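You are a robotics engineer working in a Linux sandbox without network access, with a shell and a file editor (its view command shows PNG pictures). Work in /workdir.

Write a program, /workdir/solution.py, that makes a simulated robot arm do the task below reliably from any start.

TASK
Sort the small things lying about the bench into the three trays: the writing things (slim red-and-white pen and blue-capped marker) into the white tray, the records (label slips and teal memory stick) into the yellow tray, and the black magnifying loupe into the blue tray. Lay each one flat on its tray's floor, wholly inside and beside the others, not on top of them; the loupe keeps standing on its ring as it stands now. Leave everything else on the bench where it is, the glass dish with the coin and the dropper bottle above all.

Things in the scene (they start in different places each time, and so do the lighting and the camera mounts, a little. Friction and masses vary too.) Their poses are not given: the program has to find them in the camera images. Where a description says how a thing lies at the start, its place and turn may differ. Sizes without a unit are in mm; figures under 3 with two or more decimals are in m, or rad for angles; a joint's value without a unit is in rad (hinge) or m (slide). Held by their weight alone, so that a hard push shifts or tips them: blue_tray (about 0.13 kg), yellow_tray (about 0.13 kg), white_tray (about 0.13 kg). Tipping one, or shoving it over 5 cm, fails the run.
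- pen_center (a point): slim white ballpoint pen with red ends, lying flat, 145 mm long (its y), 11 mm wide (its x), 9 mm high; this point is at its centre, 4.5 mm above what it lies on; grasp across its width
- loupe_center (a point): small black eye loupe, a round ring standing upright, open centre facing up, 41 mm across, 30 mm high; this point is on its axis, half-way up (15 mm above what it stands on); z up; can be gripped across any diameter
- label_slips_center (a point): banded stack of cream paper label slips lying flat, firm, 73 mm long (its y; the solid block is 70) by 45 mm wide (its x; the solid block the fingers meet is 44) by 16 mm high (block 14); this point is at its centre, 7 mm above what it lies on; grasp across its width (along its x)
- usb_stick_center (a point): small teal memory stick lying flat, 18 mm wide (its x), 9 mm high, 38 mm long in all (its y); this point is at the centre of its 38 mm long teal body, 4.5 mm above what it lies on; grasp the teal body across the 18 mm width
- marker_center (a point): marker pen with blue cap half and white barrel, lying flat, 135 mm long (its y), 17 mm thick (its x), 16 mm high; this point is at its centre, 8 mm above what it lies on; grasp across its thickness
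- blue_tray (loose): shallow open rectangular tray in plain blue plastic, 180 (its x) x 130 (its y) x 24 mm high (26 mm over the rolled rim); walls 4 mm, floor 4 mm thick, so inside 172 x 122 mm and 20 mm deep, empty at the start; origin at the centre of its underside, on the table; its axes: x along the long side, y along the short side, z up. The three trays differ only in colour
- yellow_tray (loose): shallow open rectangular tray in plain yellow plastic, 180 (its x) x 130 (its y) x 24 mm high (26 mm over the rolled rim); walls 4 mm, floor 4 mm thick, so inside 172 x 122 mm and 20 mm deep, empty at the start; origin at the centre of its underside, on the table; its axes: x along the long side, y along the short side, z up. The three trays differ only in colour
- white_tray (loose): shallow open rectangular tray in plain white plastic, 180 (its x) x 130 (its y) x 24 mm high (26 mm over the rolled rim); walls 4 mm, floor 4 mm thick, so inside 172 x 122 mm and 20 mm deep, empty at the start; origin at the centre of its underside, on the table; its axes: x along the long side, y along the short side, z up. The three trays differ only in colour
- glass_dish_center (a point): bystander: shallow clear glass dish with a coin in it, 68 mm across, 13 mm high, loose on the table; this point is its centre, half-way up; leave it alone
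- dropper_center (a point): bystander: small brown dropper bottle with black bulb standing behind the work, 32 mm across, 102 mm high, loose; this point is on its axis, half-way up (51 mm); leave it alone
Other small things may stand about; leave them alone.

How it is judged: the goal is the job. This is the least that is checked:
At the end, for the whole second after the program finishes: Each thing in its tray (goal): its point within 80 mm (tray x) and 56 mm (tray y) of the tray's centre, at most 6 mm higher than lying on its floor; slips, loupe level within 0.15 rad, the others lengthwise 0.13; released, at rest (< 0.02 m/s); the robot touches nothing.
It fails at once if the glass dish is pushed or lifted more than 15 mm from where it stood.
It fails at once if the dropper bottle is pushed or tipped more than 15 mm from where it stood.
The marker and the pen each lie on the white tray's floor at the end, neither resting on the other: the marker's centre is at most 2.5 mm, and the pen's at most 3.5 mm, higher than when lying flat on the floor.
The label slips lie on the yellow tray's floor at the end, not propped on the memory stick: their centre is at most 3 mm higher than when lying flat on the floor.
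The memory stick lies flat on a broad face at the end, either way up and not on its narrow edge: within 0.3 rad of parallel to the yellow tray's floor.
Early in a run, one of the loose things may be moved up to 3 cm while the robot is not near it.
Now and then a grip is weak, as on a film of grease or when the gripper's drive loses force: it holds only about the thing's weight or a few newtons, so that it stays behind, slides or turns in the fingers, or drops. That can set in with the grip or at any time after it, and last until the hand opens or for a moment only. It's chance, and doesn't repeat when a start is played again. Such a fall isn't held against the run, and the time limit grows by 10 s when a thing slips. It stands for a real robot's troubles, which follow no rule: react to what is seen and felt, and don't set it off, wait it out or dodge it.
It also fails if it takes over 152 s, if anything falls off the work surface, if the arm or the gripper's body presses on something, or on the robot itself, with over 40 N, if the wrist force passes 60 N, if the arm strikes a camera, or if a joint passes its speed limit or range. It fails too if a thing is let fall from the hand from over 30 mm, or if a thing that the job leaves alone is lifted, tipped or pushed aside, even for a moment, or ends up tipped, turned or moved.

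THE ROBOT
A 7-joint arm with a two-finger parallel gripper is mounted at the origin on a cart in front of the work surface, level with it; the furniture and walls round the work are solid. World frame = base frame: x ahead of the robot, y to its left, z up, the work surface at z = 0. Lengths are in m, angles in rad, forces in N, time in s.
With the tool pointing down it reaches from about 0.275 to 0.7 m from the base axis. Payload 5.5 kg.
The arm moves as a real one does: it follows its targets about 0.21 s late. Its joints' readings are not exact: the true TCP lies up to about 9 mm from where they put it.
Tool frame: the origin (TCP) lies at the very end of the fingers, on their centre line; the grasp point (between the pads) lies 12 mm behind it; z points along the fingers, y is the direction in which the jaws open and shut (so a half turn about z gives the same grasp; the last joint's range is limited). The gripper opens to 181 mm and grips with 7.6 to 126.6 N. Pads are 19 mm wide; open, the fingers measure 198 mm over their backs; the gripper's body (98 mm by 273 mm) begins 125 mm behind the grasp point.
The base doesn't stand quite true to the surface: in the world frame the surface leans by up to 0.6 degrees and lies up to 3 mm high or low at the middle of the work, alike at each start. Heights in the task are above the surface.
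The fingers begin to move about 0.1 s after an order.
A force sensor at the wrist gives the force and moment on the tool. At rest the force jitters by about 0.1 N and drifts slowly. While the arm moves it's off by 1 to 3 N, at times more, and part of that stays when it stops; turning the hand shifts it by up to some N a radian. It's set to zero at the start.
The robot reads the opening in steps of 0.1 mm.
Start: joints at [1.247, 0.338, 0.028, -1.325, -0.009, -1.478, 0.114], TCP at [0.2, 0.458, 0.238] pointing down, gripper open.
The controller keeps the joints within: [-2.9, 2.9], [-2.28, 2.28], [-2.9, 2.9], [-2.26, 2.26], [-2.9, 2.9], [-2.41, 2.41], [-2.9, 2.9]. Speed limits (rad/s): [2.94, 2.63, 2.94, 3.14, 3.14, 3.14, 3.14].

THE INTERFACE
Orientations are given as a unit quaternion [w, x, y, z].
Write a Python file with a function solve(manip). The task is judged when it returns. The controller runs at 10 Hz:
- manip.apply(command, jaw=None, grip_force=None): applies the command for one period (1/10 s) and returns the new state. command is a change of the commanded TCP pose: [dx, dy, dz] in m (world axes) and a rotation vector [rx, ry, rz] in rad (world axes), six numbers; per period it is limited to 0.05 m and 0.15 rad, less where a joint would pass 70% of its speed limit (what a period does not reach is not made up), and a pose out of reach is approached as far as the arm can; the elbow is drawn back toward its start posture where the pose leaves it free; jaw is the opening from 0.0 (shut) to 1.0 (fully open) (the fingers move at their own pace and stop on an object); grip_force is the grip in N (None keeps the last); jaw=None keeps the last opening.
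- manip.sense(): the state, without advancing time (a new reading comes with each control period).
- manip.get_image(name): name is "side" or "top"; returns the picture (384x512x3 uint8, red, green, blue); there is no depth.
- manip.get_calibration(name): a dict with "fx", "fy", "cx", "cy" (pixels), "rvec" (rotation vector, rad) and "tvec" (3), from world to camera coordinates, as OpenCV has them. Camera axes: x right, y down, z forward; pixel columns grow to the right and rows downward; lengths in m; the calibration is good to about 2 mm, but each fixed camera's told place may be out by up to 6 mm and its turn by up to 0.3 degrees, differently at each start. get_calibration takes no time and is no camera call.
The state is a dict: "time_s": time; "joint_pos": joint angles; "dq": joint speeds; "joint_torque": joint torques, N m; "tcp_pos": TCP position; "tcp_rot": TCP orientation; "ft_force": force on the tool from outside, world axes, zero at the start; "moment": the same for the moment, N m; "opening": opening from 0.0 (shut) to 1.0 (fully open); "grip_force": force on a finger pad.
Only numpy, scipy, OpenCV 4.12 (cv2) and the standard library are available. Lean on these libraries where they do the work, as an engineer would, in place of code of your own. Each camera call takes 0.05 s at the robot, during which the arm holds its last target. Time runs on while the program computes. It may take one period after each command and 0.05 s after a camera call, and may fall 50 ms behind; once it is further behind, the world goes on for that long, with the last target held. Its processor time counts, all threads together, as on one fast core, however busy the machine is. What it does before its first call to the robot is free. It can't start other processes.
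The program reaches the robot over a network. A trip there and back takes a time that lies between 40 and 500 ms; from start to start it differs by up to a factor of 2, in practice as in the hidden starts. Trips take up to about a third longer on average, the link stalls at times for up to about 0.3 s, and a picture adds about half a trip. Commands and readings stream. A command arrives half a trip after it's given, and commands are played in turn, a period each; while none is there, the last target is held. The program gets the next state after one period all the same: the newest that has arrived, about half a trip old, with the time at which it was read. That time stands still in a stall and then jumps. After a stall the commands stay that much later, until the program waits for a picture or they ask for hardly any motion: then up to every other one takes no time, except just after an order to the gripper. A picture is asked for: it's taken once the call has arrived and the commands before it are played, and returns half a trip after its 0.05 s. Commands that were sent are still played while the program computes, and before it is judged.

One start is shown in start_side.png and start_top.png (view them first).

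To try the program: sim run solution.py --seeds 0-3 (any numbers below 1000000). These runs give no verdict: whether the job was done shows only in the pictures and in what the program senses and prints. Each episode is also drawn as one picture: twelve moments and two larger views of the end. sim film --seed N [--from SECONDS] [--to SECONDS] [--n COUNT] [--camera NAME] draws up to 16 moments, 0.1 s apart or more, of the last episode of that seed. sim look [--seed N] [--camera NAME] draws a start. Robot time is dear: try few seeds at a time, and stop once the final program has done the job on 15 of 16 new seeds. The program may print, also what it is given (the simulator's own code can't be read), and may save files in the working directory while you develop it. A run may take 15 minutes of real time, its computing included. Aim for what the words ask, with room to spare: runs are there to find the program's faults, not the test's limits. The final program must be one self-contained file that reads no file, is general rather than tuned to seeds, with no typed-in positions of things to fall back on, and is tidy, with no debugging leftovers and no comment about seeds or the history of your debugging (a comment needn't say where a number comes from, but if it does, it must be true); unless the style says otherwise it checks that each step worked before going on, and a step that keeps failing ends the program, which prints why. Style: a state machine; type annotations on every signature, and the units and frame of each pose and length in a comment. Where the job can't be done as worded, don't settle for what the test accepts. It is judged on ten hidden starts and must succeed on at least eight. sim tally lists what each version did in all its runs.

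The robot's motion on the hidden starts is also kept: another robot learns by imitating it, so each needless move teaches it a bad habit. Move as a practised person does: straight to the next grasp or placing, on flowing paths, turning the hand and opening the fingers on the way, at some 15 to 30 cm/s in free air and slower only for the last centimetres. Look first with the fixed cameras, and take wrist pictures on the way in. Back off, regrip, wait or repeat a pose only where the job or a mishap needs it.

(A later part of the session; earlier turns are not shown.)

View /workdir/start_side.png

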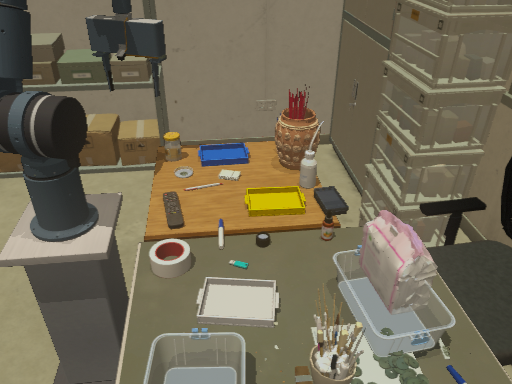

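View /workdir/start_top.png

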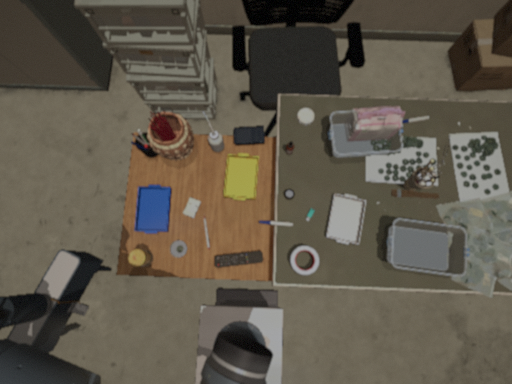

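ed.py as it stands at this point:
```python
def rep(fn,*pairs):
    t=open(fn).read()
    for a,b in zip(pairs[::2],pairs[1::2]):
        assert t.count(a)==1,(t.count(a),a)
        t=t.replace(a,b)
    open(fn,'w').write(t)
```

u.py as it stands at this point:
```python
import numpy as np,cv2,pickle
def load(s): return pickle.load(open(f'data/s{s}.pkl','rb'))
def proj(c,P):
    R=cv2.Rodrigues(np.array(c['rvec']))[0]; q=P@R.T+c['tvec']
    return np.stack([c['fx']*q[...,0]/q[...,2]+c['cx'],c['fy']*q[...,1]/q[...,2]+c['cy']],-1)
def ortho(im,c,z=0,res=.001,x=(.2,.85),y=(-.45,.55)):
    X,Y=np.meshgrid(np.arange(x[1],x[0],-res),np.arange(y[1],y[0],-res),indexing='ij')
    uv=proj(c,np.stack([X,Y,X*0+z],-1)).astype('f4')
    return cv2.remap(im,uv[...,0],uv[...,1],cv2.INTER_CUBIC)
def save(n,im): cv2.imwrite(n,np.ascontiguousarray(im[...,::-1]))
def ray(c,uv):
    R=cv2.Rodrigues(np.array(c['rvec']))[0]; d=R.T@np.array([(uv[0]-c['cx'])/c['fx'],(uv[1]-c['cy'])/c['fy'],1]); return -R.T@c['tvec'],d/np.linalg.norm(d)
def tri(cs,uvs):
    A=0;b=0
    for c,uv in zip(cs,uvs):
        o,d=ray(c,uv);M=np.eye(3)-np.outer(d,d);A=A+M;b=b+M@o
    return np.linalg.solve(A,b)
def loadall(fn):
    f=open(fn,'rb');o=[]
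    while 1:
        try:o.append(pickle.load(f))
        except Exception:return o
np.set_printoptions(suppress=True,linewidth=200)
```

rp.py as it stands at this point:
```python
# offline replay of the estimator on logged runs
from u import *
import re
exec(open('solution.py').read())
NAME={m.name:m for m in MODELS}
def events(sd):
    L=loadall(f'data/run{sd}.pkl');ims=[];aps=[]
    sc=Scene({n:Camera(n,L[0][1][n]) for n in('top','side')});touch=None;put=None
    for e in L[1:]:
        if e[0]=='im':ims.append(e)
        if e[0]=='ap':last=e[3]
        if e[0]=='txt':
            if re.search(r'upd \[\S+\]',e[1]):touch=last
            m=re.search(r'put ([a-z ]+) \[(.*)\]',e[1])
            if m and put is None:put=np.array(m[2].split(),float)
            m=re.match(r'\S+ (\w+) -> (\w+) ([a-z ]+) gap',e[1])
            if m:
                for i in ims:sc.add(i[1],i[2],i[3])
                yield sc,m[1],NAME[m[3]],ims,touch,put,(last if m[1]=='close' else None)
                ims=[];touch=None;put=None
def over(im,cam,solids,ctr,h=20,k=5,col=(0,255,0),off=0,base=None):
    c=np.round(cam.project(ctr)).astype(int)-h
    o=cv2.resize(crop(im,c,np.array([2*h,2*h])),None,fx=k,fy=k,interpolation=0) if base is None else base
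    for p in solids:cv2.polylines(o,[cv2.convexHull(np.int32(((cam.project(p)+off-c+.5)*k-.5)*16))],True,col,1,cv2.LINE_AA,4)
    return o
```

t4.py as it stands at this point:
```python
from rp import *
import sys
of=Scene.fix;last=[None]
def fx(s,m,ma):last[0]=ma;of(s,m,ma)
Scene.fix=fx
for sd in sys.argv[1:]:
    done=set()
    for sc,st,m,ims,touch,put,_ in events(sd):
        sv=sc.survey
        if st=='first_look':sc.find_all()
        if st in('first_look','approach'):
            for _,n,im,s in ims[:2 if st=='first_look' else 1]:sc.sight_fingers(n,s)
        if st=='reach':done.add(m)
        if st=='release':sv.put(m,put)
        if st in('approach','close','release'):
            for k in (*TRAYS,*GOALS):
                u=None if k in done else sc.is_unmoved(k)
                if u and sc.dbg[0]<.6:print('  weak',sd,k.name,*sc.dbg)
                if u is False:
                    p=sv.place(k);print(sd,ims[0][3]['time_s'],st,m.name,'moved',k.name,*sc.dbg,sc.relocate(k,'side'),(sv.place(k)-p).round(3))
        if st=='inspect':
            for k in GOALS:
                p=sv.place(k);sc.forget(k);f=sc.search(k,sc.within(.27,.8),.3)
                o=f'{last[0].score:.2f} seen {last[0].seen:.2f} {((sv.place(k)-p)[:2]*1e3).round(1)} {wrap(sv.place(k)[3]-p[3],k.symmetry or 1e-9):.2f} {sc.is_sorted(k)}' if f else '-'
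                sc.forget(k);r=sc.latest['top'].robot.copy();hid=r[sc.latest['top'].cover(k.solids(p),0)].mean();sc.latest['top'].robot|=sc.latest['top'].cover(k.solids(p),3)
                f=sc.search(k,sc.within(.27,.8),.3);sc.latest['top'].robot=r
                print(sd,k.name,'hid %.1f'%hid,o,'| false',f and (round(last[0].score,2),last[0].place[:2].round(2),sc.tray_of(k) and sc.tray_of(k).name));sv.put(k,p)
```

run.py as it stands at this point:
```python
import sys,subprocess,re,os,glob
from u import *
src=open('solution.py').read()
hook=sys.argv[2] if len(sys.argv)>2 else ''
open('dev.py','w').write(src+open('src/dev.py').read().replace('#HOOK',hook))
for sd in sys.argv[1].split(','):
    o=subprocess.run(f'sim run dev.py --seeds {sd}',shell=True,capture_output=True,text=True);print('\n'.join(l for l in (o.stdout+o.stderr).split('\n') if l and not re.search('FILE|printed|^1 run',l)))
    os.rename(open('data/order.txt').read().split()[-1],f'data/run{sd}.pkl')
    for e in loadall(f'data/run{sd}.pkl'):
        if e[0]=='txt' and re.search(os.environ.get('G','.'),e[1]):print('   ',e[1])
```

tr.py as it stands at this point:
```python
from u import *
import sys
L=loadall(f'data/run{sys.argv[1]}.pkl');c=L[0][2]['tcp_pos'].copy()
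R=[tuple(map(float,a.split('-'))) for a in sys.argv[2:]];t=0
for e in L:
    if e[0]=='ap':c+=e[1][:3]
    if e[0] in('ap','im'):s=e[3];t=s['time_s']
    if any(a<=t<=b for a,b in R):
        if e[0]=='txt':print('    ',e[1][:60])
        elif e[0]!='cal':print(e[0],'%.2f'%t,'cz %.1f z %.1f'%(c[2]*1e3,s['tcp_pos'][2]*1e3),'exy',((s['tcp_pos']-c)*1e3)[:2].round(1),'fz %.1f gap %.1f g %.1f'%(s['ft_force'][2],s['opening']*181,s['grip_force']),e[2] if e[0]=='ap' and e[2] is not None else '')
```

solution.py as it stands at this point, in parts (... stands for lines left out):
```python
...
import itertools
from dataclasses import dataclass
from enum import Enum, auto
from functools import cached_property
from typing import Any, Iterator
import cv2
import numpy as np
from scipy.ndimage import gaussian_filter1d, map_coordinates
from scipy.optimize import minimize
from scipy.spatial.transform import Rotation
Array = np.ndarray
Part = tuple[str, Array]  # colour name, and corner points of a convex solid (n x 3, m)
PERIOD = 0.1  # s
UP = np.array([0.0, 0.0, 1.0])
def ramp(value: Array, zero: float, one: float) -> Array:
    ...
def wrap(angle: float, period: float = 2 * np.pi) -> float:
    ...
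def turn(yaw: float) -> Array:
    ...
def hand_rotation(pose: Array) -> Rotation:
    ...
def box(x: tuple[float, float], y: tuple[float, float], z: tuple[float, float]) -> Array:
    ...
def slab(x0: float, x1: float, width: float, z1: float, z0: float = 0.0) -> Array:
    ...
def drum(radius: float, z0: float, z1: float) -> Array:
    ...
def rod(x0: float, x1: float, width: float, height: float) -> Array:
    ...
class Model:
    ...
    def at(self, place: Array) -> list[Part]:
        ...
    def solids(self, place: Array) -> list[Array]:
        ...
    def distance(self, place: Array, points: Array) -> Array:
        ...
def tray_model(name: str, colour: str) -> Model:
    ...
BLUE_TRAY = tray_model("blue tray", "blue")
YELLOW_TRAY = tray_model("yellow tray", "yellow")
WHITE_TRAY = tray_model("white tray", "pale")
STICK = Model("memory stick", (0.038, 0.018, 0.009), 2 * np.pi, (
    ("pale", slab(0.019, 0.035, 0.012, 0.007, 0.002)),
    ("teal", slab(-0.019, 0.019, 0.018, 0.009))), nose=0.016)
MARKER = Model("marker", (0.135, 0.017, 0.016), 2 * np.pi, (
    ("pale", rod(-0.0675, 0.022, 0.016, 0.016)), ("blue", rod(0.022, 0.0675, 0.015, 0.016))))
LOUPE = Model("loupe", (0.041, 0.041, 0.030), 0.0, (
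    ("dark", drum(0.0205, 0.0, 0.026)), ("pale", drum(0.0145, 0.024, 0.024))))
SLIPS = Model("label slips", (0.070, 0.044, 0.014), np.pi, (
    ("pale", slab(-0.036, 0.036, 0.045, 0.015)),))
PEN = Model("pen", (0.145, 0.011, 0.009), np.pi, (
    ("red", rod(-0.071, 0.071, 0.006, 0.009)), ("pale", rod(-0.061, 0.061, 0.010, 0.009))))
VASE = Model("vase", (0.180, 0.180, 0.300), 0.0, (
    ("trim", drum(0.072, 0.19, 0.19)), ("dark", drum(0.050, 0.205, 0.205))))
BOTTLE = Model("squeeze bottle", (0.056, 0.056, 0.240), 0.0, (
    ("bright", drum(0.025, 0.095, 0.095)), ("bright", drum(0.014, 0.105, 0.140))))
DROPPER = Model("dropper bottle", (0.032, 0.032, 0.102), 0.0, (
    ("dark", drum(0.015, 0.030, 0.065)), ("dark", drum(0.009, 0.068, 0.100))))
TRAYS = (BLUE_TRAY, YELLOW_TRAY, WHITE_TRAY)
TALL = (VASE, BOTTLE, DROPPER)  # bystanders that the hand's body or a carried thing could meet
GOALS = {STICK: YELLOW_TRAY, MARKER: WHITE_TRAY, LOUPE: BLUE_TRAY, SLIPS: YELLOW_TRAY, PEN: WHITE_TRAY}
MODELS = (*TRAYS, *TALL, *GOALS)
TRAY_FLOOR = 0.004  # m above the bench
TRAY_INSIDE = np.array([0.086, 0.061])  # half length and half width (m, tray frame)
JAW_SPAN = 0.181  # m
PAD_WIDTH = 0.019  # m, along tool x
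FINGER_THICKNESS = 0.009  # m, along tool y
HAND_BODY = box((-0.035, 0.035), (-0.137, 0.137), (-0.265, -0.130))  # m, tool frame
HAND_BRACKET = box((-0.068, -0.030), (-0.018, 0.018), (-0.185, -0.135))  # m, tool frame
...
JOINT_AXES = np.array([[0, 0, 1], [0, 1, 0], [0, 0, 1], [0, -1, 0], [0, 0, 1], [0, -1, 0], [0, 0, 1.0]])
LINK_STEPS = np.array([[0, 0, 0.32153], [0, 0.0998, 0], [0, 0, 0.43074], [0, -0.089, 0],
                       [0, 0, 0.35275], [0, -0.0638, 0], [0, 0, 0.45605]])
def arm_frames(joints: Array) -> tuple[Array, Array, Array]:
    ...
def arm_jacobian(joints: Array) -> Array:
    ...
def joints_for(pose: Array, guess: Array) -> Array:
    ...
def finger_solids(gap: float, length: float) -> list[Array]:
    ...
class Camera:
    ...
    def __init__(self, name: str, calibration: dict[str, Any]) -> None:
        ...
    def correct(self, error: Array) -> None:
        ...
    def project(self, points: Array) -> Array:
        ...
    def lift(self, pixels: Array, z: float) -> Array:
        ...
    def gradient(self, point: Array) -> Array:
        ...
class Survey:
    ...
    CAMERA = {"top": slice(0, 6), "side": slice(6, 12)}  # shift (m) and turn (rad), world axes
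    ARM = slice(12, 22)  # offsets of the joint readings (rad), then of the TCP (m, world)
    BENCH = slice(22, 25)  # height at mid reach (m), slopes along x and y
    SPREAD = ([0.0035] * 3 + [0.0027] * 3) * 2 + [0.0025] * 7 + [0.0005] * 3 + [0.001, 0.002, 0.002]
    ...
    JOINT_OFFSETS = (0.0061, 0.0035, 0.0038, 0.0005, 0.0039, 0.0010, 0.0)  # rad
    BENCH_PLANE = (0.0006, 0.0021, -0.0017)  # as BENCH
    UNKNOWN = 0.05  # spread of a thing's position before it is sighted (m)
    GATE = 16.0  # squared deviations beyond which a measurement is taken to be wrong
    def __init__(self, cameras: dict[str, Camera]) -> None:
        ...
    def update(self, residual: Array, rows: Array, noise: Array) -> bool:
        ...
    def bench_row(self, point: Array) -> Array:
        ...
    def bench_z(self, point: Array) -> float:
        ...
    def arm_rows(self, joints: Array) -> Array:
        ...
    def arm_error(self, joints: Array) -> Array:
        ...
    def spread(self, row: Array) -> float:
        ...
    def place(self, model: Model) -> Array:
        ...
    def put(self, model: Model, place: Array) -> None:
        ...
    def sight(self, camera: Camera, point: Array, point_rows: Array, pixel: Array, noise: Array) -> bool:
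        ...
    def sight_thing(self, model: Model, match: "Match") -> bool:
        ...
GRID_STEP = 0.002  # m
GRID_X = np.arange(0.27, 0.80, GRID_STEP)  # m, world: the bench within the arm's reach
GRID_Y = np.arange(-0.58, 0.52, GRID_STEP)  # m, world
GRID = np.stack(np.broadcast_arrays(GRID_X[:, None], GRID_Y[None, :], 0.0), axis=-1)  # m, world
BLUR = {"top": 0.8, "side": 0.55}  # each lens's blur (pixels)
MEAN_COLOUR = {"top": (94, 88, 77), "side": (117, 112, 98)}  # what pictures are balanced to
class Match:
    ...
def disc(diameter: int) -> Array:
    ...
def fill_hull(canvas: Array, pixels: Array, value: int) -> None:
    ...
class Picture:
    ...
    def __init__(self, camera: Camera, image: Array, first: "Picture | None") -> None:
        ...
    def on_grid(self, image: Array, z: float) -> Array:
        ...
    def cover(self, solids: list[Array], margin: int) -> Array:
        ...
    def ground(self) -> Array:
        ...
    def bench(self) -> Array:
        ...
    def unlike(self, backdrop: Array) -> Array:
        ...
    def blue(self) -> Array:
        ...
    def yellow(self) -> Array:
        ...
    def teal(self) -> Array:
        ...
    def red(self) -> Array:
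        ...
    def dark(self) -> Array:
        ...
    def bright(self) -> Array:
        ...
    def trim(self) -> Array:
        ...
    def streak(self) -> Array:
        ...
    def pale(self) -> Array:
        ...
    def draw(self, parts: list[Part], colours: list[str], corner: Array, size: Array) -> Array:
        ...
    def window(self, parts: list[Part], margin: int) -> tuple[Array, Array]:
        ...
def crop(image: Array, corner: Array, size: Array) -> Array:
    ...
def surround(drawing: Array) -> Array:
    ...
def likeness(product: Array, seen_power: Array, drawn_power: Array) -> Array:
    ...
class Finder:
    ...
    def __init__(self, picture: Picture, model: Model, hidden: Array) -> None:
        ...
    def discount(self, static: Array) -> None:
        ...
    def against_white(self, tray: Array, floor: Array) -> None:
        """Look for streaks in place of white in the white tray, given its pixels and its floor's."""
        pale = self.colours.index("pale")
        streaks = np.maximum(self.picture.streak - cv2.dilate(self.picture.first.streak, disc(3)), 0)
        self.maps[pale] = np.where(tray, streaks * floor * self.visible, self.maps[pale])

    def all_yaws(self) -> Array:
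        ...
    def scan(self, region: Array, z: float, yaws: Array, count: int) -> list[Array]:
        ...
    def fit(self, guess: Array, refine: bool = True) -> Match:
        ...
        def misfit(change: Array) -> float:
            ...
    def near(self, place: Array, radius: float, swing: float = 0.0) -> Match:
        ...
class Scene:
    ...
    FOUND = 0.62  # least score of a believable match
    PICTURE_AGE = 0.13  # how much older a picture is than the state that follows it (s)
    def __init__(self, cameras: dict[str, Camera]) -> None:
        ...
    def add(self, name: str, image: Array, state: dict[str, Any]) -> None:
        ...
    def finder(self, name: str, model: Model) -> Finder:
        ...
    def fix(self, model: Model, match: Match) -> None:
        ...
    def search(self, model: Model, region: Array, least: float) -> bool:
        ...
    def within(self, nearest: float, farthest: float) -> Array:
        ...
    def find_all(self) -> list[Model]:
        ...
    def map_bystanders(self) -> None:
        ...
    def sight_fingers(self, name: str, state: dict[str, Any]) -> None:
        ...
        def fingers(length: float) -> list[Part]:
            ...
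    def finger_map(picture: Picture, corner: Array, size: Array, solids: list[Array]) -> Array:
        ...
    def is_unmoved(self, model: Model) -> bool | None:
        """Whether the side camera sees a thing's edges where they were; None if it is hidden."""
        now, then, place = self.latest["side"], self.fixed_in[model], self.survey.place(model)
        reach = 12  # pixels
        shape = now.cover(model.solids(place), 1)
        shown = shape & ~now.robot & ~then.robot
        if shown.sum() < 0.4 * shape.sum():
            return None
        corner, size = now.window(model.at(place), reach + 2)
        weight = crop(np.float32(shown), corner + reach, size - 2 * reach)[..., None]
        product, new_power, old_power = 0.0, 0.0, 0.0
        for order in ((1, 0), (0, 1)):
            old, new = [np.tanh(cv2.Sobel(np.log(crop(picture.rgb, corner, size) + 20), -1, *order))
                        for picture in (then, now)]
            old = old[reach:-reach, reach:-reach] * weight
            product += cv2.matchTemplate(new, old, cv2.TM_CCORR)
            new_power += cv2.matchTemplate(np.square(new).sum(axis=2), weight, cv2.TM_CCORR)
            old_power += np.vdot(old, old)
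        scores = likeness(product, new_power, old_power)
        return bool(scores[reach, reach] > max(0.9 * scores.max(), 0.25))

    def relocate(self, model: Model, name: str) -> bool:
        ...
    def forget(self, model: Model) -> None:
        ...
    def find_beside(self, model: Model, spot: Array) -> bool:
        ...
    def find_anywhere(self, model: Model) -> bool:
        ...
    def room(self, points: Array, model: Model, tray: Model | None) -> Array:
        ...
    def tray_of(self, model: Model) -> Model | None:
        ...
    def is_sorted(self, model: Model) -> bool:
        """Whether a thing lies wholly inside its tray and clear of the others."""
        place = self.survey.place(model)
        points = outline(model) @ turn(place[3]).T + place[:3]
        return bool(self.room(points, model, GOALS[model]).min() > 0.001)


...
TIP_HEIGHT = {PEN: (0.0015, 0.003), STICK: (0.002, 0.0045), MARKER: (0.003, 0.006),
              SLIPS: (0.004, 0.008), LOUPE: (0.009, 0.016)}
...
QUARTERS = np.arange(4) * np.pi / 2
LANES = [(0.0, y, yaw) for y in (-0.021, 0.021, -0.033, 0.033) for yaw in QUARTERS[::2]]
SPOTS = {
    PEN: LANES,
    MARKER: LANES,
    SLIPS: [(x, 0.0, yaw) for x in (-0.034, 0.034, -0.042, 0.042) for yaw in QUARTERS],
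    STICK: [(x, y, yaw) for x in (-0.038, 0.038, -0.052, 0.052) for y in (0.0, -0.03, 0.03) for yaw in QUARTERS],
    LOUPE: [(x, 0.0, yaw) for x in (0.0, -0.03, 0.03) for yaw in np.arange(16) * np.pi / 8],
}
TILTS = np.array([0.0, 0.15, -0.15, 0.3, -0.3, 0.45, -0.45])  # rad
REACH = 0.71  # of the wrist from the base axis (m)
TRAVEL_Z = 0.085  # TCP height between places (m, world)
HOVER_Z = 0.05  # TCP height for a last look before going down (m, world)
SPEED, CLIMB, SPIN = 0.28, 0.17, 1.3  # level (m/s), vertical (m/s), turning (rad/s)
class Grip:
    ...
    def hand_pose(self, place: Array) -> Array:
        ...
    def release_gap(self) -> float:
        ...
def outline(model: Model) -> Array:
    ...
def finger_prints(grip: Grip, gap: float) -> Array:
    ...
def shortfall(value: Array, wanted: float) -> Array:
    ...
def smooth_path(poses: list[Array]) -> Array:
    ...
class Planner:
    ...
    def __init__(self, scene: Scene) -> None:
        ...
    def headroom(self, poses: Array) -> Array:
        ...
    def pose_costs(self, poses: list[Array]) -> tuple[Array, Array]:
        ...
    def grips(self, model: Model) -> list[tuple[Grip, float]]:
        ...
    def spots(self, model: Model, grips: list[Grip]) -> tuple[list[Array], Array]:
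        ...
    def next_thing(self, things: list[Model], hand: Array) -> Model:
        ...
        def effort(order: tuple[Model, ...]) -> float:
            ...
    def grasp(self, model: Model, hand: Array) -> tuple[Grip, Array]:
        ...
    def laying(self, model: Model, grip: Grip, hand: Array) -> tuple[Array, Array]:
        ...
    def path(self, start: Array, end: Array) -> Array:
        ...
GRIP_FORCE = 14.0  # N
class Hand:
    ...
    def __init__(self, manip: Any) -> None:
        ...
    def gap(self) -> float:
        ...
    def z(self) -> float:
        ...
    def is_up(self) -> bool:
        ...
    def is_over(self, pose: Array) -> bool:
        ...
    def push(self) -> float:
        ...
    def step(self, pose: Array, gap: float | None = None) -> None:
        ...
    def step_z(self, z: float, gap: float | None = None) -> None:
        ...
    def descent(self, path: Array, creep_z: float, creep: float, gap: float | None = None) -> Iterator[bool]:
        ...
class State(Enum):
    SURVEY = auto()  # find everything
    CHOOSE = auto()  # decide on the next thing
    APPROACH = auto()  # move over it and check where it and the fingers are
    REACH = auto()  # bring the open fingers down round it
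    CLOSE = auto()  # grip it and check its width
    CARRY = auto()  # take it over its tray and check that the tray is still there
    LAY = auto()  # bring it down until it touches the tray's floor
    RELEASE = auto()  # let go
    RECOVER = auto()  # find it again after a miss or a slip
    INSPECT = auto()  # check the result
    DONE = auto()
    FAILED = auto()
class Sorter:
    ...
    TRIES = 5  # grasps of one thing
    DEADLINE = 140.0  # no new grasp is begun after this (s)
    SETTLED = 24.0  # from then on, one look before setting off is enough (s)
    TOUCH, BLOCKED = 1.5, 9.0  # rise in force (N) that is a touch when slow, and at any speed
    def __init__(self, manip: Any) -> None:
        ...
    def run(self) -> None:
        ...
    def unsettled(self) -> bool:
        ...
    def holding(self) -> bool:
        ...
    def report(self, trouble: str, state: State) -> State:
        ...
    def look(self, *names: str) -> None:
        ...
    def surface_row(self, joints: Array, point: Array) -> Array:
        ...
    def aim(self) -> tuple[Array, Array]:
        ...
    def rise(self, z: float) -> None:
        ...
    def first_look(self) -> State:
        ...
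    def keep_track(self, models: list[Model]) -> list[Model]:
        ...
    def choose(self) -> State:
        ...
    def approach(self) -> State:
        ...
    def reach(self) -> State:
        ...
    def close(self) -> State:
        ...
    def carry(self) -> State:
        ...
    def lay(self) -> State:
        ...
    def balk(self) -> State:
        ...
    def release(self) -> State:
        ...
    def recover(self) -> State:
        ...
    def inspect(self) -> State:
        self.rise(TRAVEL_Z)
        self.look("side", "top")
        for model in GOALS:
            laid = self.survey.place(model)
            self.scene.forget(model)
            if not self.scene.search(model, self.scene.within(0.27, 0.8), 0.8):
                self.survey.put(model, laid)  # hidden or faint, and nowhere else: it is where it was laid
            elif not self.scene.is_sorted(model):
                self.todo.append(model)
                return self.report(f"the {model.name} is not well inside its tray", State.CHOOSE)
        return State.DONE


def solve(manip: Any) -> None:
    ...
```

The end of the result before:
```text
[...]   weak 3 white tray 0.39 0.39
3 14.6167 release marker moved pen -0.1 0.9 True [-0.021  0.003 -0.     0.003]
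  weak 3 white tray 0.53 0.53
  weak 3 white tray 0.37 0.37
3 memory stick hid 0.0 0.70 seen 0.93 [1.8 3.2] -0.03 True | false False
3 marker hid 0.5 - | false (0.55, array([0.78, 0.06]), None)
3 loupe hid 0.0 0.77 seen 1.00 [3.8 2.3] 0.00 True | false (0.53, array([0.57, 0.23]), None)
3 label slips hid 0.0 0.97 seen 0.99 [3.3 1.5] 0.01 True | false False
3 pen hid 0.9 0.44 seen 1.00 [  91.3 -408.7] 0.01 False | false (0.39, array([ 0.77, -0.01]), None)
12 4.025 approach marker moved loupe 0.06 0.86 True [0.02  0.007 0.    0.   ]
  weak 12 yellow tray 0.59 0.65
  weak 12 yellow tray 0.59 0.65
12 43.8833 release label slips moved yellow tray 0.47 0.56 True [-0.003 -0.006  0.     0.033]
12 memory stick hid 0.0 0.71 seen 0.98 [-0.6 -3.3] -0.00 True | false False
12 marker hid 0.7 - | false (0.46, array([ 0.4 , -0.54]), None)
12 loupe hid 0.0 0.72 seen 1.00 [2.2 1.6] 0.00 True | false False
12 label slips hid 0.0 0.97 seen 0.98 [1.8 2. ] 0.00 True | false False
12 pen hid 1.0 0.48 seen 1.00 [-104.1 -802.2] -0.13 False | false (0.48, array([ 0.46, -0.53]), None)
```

```bash
cd /workdir; python3 - <<'E'
from ed import rep
rep('solution.py','''        shown = shape & ~now.robot & ~then.robot
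        if shown.sum() < 0.4 * shape.sum():''','''        others = [solid for other in self.survey.yaw.keys() & GOALS.keys() - {model}
                  for solid in other.solids(self.survey.place(other))]
        shown = shape & ~(now.robot | then.robot | now.cover(others, 2))
        if shown.sum() < 0.3 * shape.sum():''','max(0.9 * scores.max(), 0.25)','max(0.85 * scores.max(), 0.22)',
'''        self.maps[pale] = np.where(tray,''','''        if "red" in self.colours:  # small red parts are washed out by the white round them
            red = self.colours.index("red")
            self.maps[red] = np.where(floor, ramp(self.maps[red], 0.03, 0.2), self.maps[red])
            streaks *= 1 - self.maps[red]
        self.maps[pale] = np.where(tray,''',
'.min() > 0.001)','.min() > -0.002)','and clear of the others."""','and beside the others, as near as can be seen."""',
'''            if not self.scene.search(model, self.scene.within(0.27, 0.8), 0.8):
                self.survey.put(model, laid)  # hidden or faint, and nowhere else: it is where it was laid
''','''            found = self.scene.search(model, self.scene.within(0.27, 0.8), 0.66)
            if not found or np.linalg.norm(self.survey.place(model)[:2] - laid[:2]) < 0.025:
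                self.survey.put(model, laid)  # seen where it was laid, or hidden there and seen nowhere else
''')
rep('t4.py',"                if u and sc.dbg[0]<.6:print('  weak',sd,k.name,*sc.dbg)\n","","*sc.dbg,","")
E
export OMP_NUM_THREADS=1; python3 t4.py 1 2 12 | grep 'moved\|^2'; G='upd|!!!|FIX|MOV|choose|close|lay ' python3 run.py 7,8,11
```

```text
1 27.5 approach memory stick moved yellow tray True [-0.002 -0.002  0.    -0.027]
2 3.8083 approach marker moved blue tray True [ 0.009  0.03  -0.     0.014]
2 memory stick hid 0.0 0.60 seen 0.90 [-4.5 -1.6] -0.10 True | false False
2 marker hid 0.0 0.73 seen 1.00 [ 7.  -3.7] -0.03 True | false False
2 loupe hid 0.9 0.52 seen 1.00 [  13.5 -255.8] 0.00 False | false (0.52, array([0.63, 0.09]), None)
2 label slips hid 0.0 0.95 seen 0.97 [-1.3 -2.5] 0.05 True | false False
2 pen hid 0.0 0.89 seen 1.00 [ 3.  -5.9] 0.01 True | false False
12 4.025 approach marker moved loupe True [0.02  0.007 0.    0.   ]
seed 7: ran (52.39 s, 1.03 s of it while the program computed)
  peaks (forces smoothed over 0.04 s; joint_speed as a share of its limit): {'wrist_N': 29.07, 'joint_speed': 0.33}
    All five things are in their trays.
seed 7 drawn, picture: /workdir/pics/film_25_7.png
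    0.9   upd [-0.25  1.25] True 1.0009
    0.9   upd [0.5 0.5] True 0.4954
    1.0 choose -> APPROACH pen gap 181.0 z 238.0 ([0.452, 0.163, 0.0, -0.36, 0.0], {'offset': 0.0, 'angle': 3.142, 'width': 0.011, 'gap': 0.039, 'tilt': 0.0, 'slack': 0.014})
    3.6   upd [ 0.25 -1.  ] True 0.35
    8.0 close -> CARRY pen gap 9.3 z 2.2 
    12.9   upd [-0.01] True 0.0012
    12.9 lay -> RELEASE pen gap 9.3 z 6.9 
    13.3   MOVED memory stick [0.539, -0.145, 0.001, 3.286]
    13.5   FIX memory stick top [0.562, -0.137, 0.001, 3.261] 0.92 1.0
    13.5 choose -> APPROACH label slips gap 19.1 z 6.8 ([0.596, 0.127, 0.001, -0.068, 0.0], {'offset': 0.0, 'angle': 6.283, 'width': 0.044, 'gap': 0.072, 'tilt': 0.0, 'slack': 0.014})
    15.8   upd [-0.25  0.  ] True 0.5823
    15.8   MOVED white tray [0.6, 0.387, 0.0, 3.053]
    18.6 close -> LAY label slips gap 44.9 z 7.4 
    21.8   upd [-0.31] True 0.0012
    21.8 lay -> RELEASE label slips gap 44.9 z 11.4 
    22.2 choose -> APPROACH memory stick gap 54.7 z 11.1 ([0.562, -0.137, 0.001, 0.119, 0.0], {'offset': 0.0, 'angle': 9.425, 'width': 0.018, 'gap': 0.04, 'tilt': 0.0, 'slack': 0.011})
    24.0   upd [0.25 0.  ] True 0.35
    27.9 close -> LAY memory stick gap 17.9 z 4.1 
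    31.4   upd [-0.38] True 0.0012
    31.4 lay -> RELEASE memory stick gap 17.9 z 7.3 
    31.8 choose -> REACH loupe gap 25.6 z 7.2 ([0.451, -0.172, 0.001, 0.0, 0.0], {'offset': 0.0, 'angle': 6.283, 'width': 0.041, 'gap': 0.069, 'tilt': 0.0, 'slack': 0.014})
    34.3 close -> LAY loupe gap 39.3 z 13.2 
    37.4   upd [-0.44] True 0.0012
    37.4 lay -> RELEASE loupe gap 39.3 z 18.0 
    37.7 choose -> APPROACH marker gap 47.0 z 16.9 ([0.583, -0.197, 0.001, 0.82, -0.15], {'offset': 0.0, 'angle': 9.425, 'width': 0.017, 'gap': 0.045, 'tilt': -0.15, 'slack': 0.014})
    39.8   upd [-0.25  0.5 ] True 0.35
    43.2 close -> LAY marker gap 15.1 z 6.8 
    48.6   upd [-0.36] True 0.0012
    48.6 lay -> RELEASE marker gap 15.1 z 10.7 
    49.1 choose -> INSPECT marker gap 24.1 z 8.9 ([0.602, 0.409, 0.004, -0.089, -0.15], {'offset': 0.0, 'angle': 9.425, 'width': 0.015, 'gap': 0.045, 'tilt': -0.15, 'slack': 0.014})
    50.8   FIX memory stick top [0.529, -0.03, 0.004, 3.308] 0.75 1.0
    50.9   FIX loupe top [0.546, -0.359, 0.004, 0.0] 0.69 1.0
    50.9   FIX label slips top [0.601, -0.021, 0.004, 0.182] 0.97 1.0
seed 8: ran (54.41 s, 1.06 s of it while the program computed)
  peaks (forces smoothed over 0.04 s; joint_speed as a share of its limit): {'wrist_N': 29.44, 'joint_speed': 0.34}
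    All five things are in their trays.
seed 8 drawn, picture: /workdir/pics/film_26_8.png
    1.0   upd [ 0.   -0.25] True 1.0169
    1.0   upd [0.25 0.25] True 0.3742
    1.1 choose -> APPROACH loupe gap 181.0 z 238.1 ([0.516, 0.09, 0.001, 0.393, 0.0], {'offset': 0.0, 'angle': 6.676, 'width': 0.041, 'gap': 0.069, 'tilt': 0.0, 'slack': 0.014})
    4.1   upd [ 0.  -0.5] True 0.385
    4.1   MOVED white tray [0.648, -0.004, 0.001, 3.031]
    4.3   FIX white tray side [0.667, 0.001, 0.001, 3.045] 0.87 0.97
    5.7 close -> CARRY loupe gap 39.9 z 12.3 
    9.7   upd [-0.41] True 0.0012
    9.7 lay -> RELEASE loupe gap 39.9 z 15.7 
    10.0 choose -> APPROACH marker gap 48.0 z 15.1 ([0.54, 0.165, 0.0, -0.321, 0.0], {'offset': 0.0, 'angle': 3.142, 'width': 0.017, 'gap': 0.045, 'tilt': 0.0, 'slack': 0.014})
    12.2   upd [0.25 0.75] True 0.35
    15.4 close -> CARRY marker gap 15.3 z 5.5 
    20.2   upd [-0.53] True 0.0012
    20.2 lay -> RELEASE marker gap 15.3 z 10.1 
    20.5 choose -> APPROACH pen gap 23.0 z 10.0 ([0.468, -0.116, 0.001, -1.355, 0.0], {'offset': 0.0, 'angle': 3.142, 'width': 0.011, 'gap': 0.039, 'tilt': 0.0, 'slack': 0.014})
    23.1   upd [0.25 0.75] True 0.35
    27.5 close -> LAY pen gap 9.1 z 3.0 
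    31.6   upd [-0.41] True 0.0012
    31.6 lay -> RELEASE pen gap 9.1 z 7.4 
    32.0 choose -> REACH label slips gap 17.5 z 7.6 ([0.559, -0.186, 0.001, -1.871, 0.0], {'offset': 0.0, 'angle': 3.142, 'width': 0.044, 'gap': 0.072, 'tilt': 0.0, 'slack': 0.014})
    36.7 close -> LAY label slips gap 44.9 z 8.3 
    40.7   upd [-1.06] True 0.0012
    40.7 lay -> RELEASE label slips gap 44.9 z 12.1 
    41.1 choose -> APPROACH memory stick gap 51.7 z 11.5 ([0.46, -0.234, 0.001, -0.837, -0.15], {'offset': 0.0, 'angle': 6.283, 'width': 0.018, 'gap': 0.046, 'tilt': -0.15, 'slack': 0.014})
    43.4   upd [0.   0.75] True 0.4699
    47.1 close -> LAY memory stick gap 17.8 z 5.7 
    50.7   upd [-0.73] True 0.0012
    50.7 lay -> RELEASE memory stick gap 17.8 z 10.8 
    51.1 choose -> INSPECT memory stick gap 22.4 z 10.3 ([0.572, -0.461, 0.006, -1.623, -0.15], {'offset': 0.0, 'angle': 6.283, 'width': 0.018, 'gap': 0.046, 'tilt': -0.15, 'slack': 0.014})
    52.9   FIX loupe top [0.535, 0.356, 0.004, 0.0] 0.8 1.0
    53.0   FIX pen top [0.67, 0.023, 0.004, 3.021] 0.71 1.0
seed 11: ran (55.08 s, 1.16 s of it while the program computed)
  peaks (forces smoothed over 0.04 s; joint_speed as a share of its limit): {'wrist_N': 28.99, 'joint_speed': 0.46}
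    All five things are in their trays.
seed 11 drawn, picture: /workdir/pics/film_27_11.png
    1.1   upd [0.   1.25] True 1.0379
    1.1   upd [-0.75  0.  ] True 0.35
    1.1 choose -> APPROACH pen gap 181.0 z 238.1 ([0.444, 0.037, 0.001, 0.891, 0.0], {'offset': 0.0, 'angle': 6.283, 'width': 0.011, 'gap': 0.039, 'tilt': 0.0, 'slack': 0.014})
    4.1   upd [ 0.5 -0.5] True 0.35
    4.1   MOVED pen [0.443, 0.037, 0.0, 0.891]
    4.1   FIX pen side [0.448, 0.015, 0.0, 0.903] 0.83 1.0
    8.5 close -> CARRY pen gap 9.3 z 2.2 
    12.4   upd [-0.07] True 0.0012
    12.4 lay -> RELEASE pen gap 9.1 z 7.7 
    12.8 choose -> APPROACH memory stick gap 17.5 z 7.5 ([0.609, 0.134, 0.001, 0.426, 0.0], {'offset': 0.0, 'angle': 9.425, 'width': 0.018, 'gap': 0.046, 'tilt': 0.0, 'slack': 0.014})
    15.0   upd [0.   0.25] True 0.35
    15.0   MOVED white tray [0.678, -0.02, 0.001, 0.008]
    15.3   FIX white tray side [0.678, -0.024, 0.001, 0.018] 0.93 0.85
    19.3 close -> CARRY memory stick gap 17.9 z 3.9 
    26.0   upd [-0.87] True 0.0012
    26.0 lay -> RELEASE memory stick gap 17.9 z 8.1 
    26.4 choose -> APPROACH label slips gap 26.5 z 8.2 ([0.507, -0.273, 0.001, -1.503, 0.0], {'offset': 0.0, 'angle': 3.142, 'width': 0.044, 'gap': 0.072, 'tilt': 0.0, 'slack': 0.014})
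    28.9   upd [-1.    0.75] True 0.4331
    31.3 close -> LAY label slips gap 44.9 z 7.3 
    34.1   upd [8.09] False 0.0012
    34.1 lay -> RELEASE label slips gap 44.9 z 19.9 
    34.4 choose -> APPROACH marker gap 53.0 z 17.2 ([0.431, -0.19, 0.001, -0.77, 0.0], {'offset': 0.0, 'angle': 3.142, 'width': 0.017, 'gap': 0.043, 'tilt': 0.0, 'slack': 0.013})
    36.9   upd [0.25 0.5 ] True 0.35
    39.9 close -> LAY marker gap 15.3 z 5.2 
    43.8   upd [-0.6] True 0.0012
    43.8 lay -> RELEASE marker gap 15.4 z 9.8 
    44.2 choose -> REACH loupe gap 23.4 z 9.2 ([0.595, -0.223, 0.001, 0.0, 0.0], {'offset': 0.0, 'angle': 6.283, 'width': 0.041, 'gap': 0.069, 'tilt': 0.0, 'slack': 0.014})
    47.1 close -> LAY loupe gap 40.0 z 13.4 
    51.7   upd [-0.41] True 0.0012
    51.7 lay -> RELEASE loupe gap 40.0 z 16.4 
    52.0 choose -> INSPECT loupe gap 46.3 z 15.8 ([0.551, 0.398, 0.004, 0.201, 0.0], {'offset': 0.0, 'angle': 6.283, 'width': 0.04, 'gap': 0.069, 'tilt': 0.0, 'slack': 0.014})
    53.6   FIX marker top [0.68, -0.005, 0.004, 3.052] 0.77 1.0
    53.6   FIX pen top [0.675, -0.045, 0.004, 0.018] 0.9 1.0
```

```bash
cd /workdir; python3 tr.py 11 30.6-34.9; cat > pl.py <<'E'
from u import *
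import sys
rows=[]
for sd in sys.argv[1:]:
    L=[e for e in loadall(f'data/run{sd}.pkl') if e[0] in('ap','im')];t=np.array([e[3]['time_s'] for e in L]);k=np.r_[True,np.diff(t)>.04];L=[e for e,x in zip(L,k) if x];t=t[k]
    P=np.array([e[3]['tcp_pos'] for e in L]);v=np.linalg.norm(np.gradient(P,t,axis=0),axis=1);q=np.array([e[3]['joint_pos'] for e in L]);f=np.array([e[3]['ft_force'][2] for e in L])
    im=np.full((330,1650,3),255,'u1')
    for x in range(0,60,5):cv2.line(im,(x*24,0),(x*24,330),(220,220,220));cv2.putText(im,str(x),(x*24,12),0,.4,0)
    for y,c in((v*900,(255,0,0)),(P[:,2]*1200,(0,0,255)),(f*5,(0,150,0)),(q[:,6]*50+160,(180,180,180))):cv2.polylines(im,[np.int32(np.c_[t*24,320-y])],False,c,1,cv2.LINE_AA)
    cv2.polylines(im,[np.int32(np.c_[1480-P[:,1]*330,300-P[:,0]*330])],False,0,1,cv2.LINE_AA);rows.append(im);print(sd,abs(q).max(0).round(2),abs(q[:,3]).min().round(2))
save('m.png',np.vstack(rows))
E
python3 pl.py 7 8 11 1
```

View /workdir/m.png

```text
ap 30.66 cz 7.4 z 6.4 exy [-1.   0.7] fz 0.5 gap 71.9 g 0.0 
ap 30.75 cz 7.1 z 6.9 exy [-0.6  0.6] fz 0.2 gap 71.9 g 0.0 
ap 30.86 cz 6.9 z 7.6 exy [-0.1  0.4] fz 0.8 gap 71.9 g 0.0 
     30.9 reach -> CLOSE label slips gap 71.9 z 7.6 
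ap 30.96 cz 6.9 z 7.8 exy [0.1 0.3] fz 0.5 gap 71.9 g 0.0 0.0
im 31.19 cz 6.9 z 7.4 exy [0.1 0.3] fz 0.4 gap 58.6 g 0.0 
ap 31.28 cz 6.9 z 7.3 exy [0.1 0.4] fz -0.1 gap 44.9 g 14.0 
     31.3 close -> LAY label slips gap 44.9 z 7.3 
ap 31.39 cz 7.9 z 7.4 exy [0.  0.3] fz -0.2 gap 44.9 g 14.0 
ap 31.48 cz 11.0 z 7.4 exy [-0.1  0.2] fz -0.3 gap 44.9 g 14.0 
ap 31.57 cz 17.6 z 7.5 exy [-0.   0.3] fz -0.3 gap 44.9 g 14.0 
ap 31.68 cz 28.0 z 8.5 exy [ 0.8 -0. ] fz -0.7 gap 44.9 g 14.0 
ap 31.78 cz 41.5 z 11.1 exy [0.6 0.5] fz -0.2 gap 44.9 g 14.0 
ap 31.89 cz 55.7 z 16.3 exy [-3.2  4.4] fz -1.6 gap 44.9 g 14.0 
ap 31.99 cz 68.2 z 26.3 exy [-2.1  9.1] fz -1.0 gap 44.9 g 14.0 
ap 32.09 cz 77.0 z 39.8 exy [ 1.4 16.4] fz -0.1 gap 44.9 g 14.0 
ap 32.17 cz 82.2 z 51.3 exy [ 4.1 27.3] fz 0.6 gap 44.9 g 14.0 
ap 32.29 cz 84.4 z 65.4 exy [ 6.4 37.9] fz 0.3 gap 44.9 g 14.0 
ap 32.38 cz 85.0 z 73.3 exy [ 8.3 49.3] fz 0.3 gap 44.9 g 14.0 
ap 32.49 cz 85.0 z 80.8 exy [ 9.1 54.5] fz -0.7 gap 44.9 g 14.0 
ap 32.58 cz 85.0 z 85.7 exy [10.4 59.4] fz -1.8 gap 44.9 g 14.0 
ap 32.67 cz 85.0 z 89.8 exy [11.6 62.2] fz -1.8 gap 44.9 g 14.0 
ap 32.79 cz 85.0 z 91.3 exy [11.3 59.7] fz -0.4 gap 44.9 g 14.0 
ap 32.89 cz 84.0 z 91.3 exy [10.9 59.1] fz 0.3 gap 44.9 g 14.0 
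ap 32.97 cz 81.0 z 91.2 exy [11.  60.9] fz -1.7 gap 44.9 g 14.0 
ap 33.09 cz 74.5 z 91.2 exy [ 9.4 49.9] fz -0.7 gap 44.9 g 14.0 
ap 33.18 cz 64.1 z 90.4 exy [ 8.2 41.1] fz -0.0 gap 44.9 g 14.0 
ap 33.29 cz 50.7 z 87.2 exy [ 6.4 27.6] fz -0.4 gap 44.9 g 14.0 
ap 33.38 cz 37.2 z 81.8 exy [ 4.8 17.2] fz 0.2 gap 44.9 g 14.0 
ap 33.49 cz 28.4 z 71.9 exy [0.9 9.1] fz -0.6 gap 44.9 g 14.0 
ap 33.59 cz 22.7 z 61.1 exy [1.3 3.2] fz -0.1 gap 44.9 g 14.0 
ap 33.69 cz 19.0 z 50.6 exy [6.  0.1] fz -0.9 gap 44.9 g 14.0 
ap 33.77 cz 16.6 z 40.4 exy [ 4.7 -0.7] fz -1.1 gap 44.9 g 14.0 
ap 33.89 cz 15.0 z 29.0 exy [-0.7 -2.7] fz -1.3 gap 44.9 g 14.0 
ap 33.99 cz 14.0 z 23.3 exy [-1.6 -3. ] fz -0.4 gap 44.9 g 14.0 
ap 34.09 cz 13.3 z 19.9 exy [-0.5 -1.7] fz 23.7 gap 44.9 g 14.0 
     34.1   upd [8.09] False 0.0012
     34.1 lay -> RELEASE label slips gap 44.9 z 19.9 
ap 34.19 cz 20.9 z 18.9 exy [-0.3 -1.7] fz 27.7 gap 44.9 g 14.0 0.3033961525160057
     34.2   put label slips [ 0.481 -0.47   0.005  2.995]
im 34.42 cz 20.9 z 17.2 exy [-0.2 -0.4] fz 0.9 gap 53.0 g 0.0 
     34.4 release -> CHOOSE label slips gap 53.0 z 17.2 
     34.4 choose -> APPROACH marker gap 53.0 z 17.2 ([0.431, -0.1
ap 34.52 cz 21.9 z 17.1 exy [-1.2  1.3] fz 1.0 gap 54.7 g 0.0 
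ap 34.62 cz 25.0 z 17.9 exy [-1.5  1.8] fz -0.1 gap 54.9 g 0.0 
ap 34.72 cz 31.6 z 19.3 exy [-0.8  1.3] fz -0.1 gap 54.9 g 0.0 
ap 34.73 cz 41.8 z 19.4 exy [-0.7  0.9] fz -0.4 gap 54.9 g 0.0 
ap 34.73 cz 54.2 z 19.4 exy [-0.3 -1.5] fz -0.4 gap 54.9 g 0.0 
7 [1.25 0.94 0.32 1.74 0.2  1.48 1.19] 0.87
8 [1.25 0.97 0.31 1.88 0.23 1.48 1.61] 0.84
11 [1.25 0.91 0.31 1.84 0.22 1.48 1.07] 0.92
1 [1.25 0.95 0.4  1.72 0.3  1.48 1.17] 0.83
```

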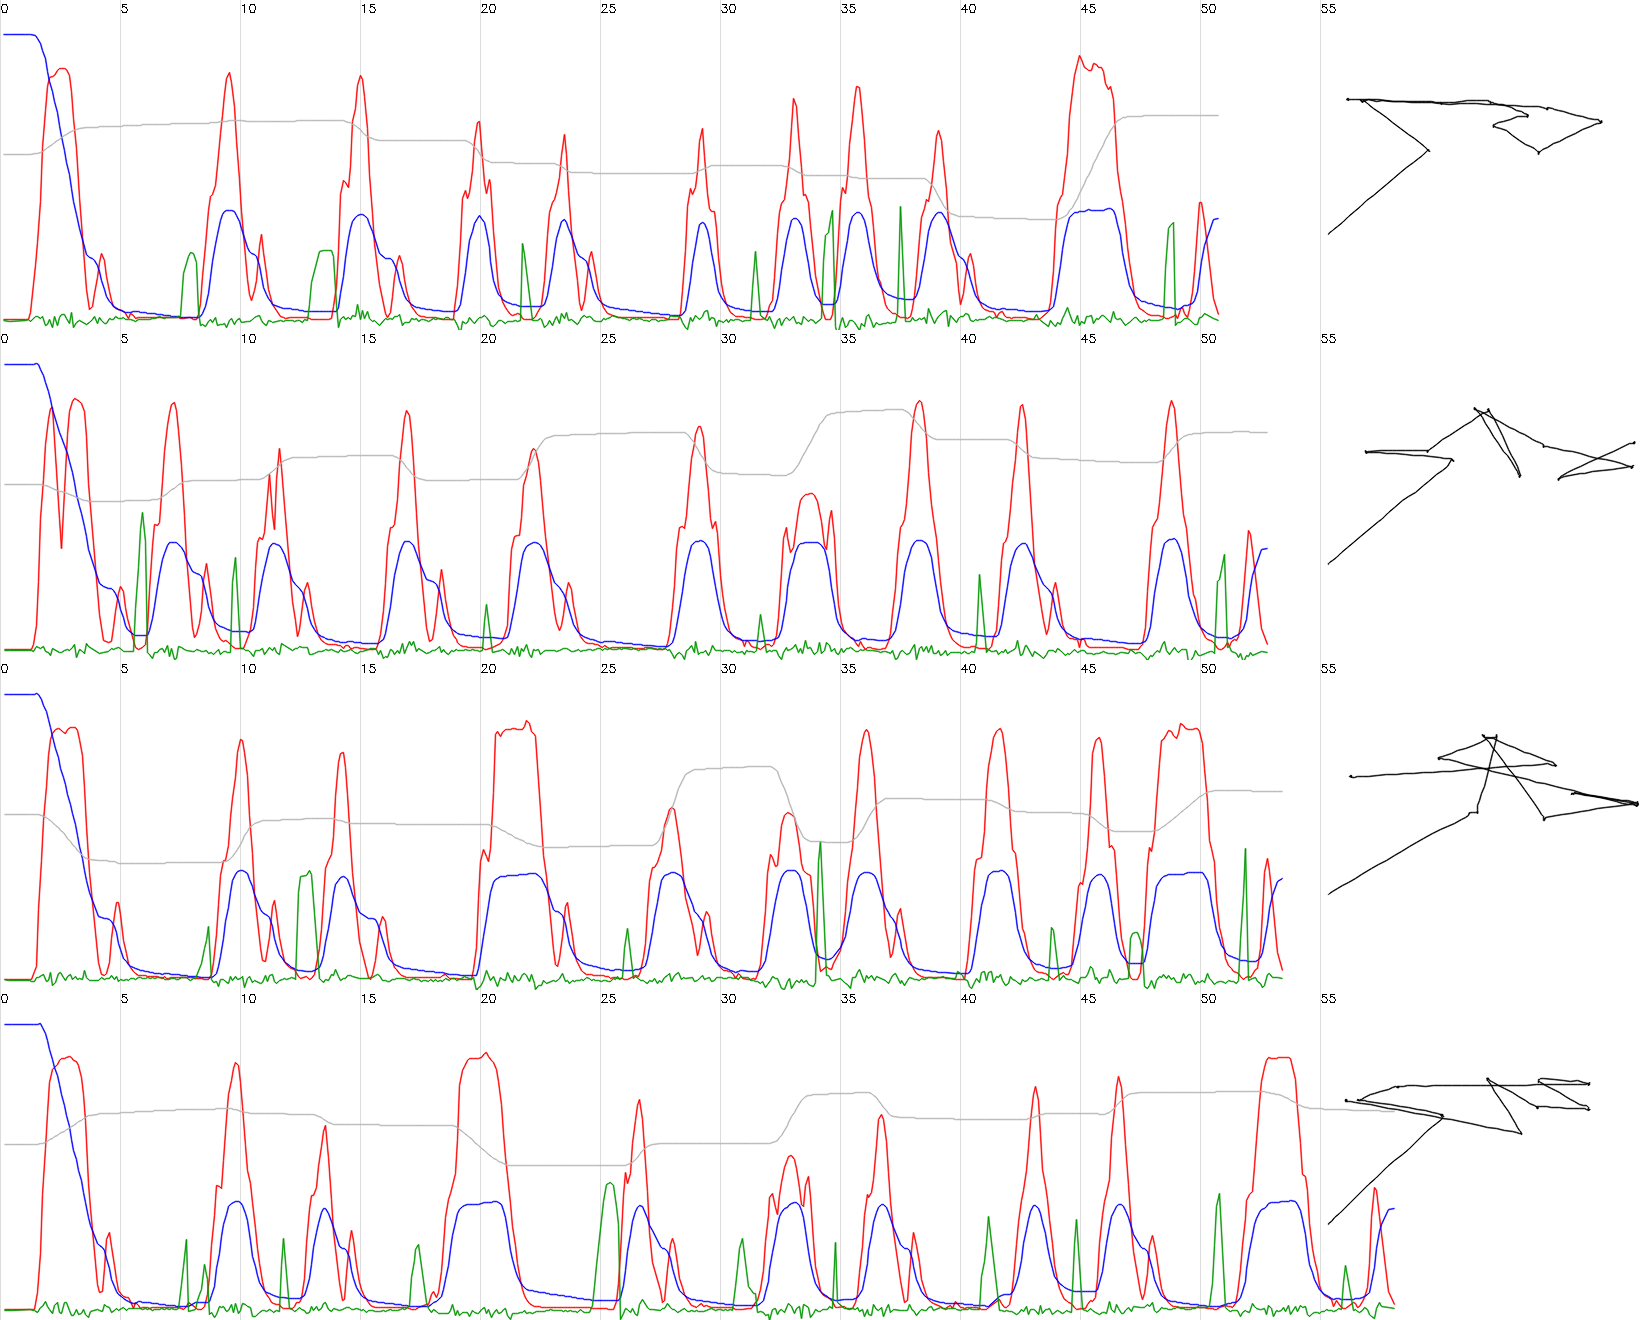

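```bash
cd /workdir; cat > vw.py <<'E'
from rp import *
import sys
L=loadall(f'data/run{sys.argv[1]}.pkl');p=np.array([float(sys.argv[2]),float(sys.argv[3]),0.01]);o=[]
for e in L:
    if e[0]=='im' and float(sys.argv[4])<=e[3]['time_s']<=float(sys.argv[5]):
        a=over(e[2],Camera(e[1],L[0][1][e[1]]),[],p,50,4);cv2.putText(a,'%.1f'%e[3]['time_s'],(5,20),0,.7,(255,0,0),2);o.append(a)
o=o[:16]
while len(o)%4:o.append(o[0]*0)
save('m.png',np.vstack([np.hstack(o[i:i+4]) for i in range(0,len(o),4)]))
E
python3 vw.py 11 .5 -.42 19 60; python3 tr.py 11 0-60 | grep put
```

View /workdir/m.png

```text
     4.1   put pen [0.448 0.015 0.    0.903]
     12.5   put pen [ 0.678 -0.041  0.005  0.008]
     15.3   put white tray [ 0.678 -0.024  0.001  0.018]
     26.1   put memory stick [ 0.476 -0.47   0.006  2.995]
     34.2   put label slips [ 0.481 -0.47   0.005  2.995]
     43.9   put marker [ 6.790e-01 -2.000e-03  5.000e-03  3.159e+
     51.8   put loupe [5.510e-01 3.980e-01 4.000e-03 6.485e+00]
     53.5   put memory stick [ 0.476 -0.47   0.005  2.995]
     53.6   put marker [ 0.68  -0.005  0.004  3.052]
     53.6   put marker [ 6.790e-01 -2.000e-03  5.000e-03  3.159e+
     53.6   put loupe [5.510e-01 3.980e-01 4.000e-03 6.485e+00]
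     53.6   put label slips [ 0.481 -0.47   0.005  2.995]
     53.6   put pen [ 0.675 -0.045  0.004  0.018]
     53.6   put pen [ 0.678 -0.041  0.005  0.008]
```

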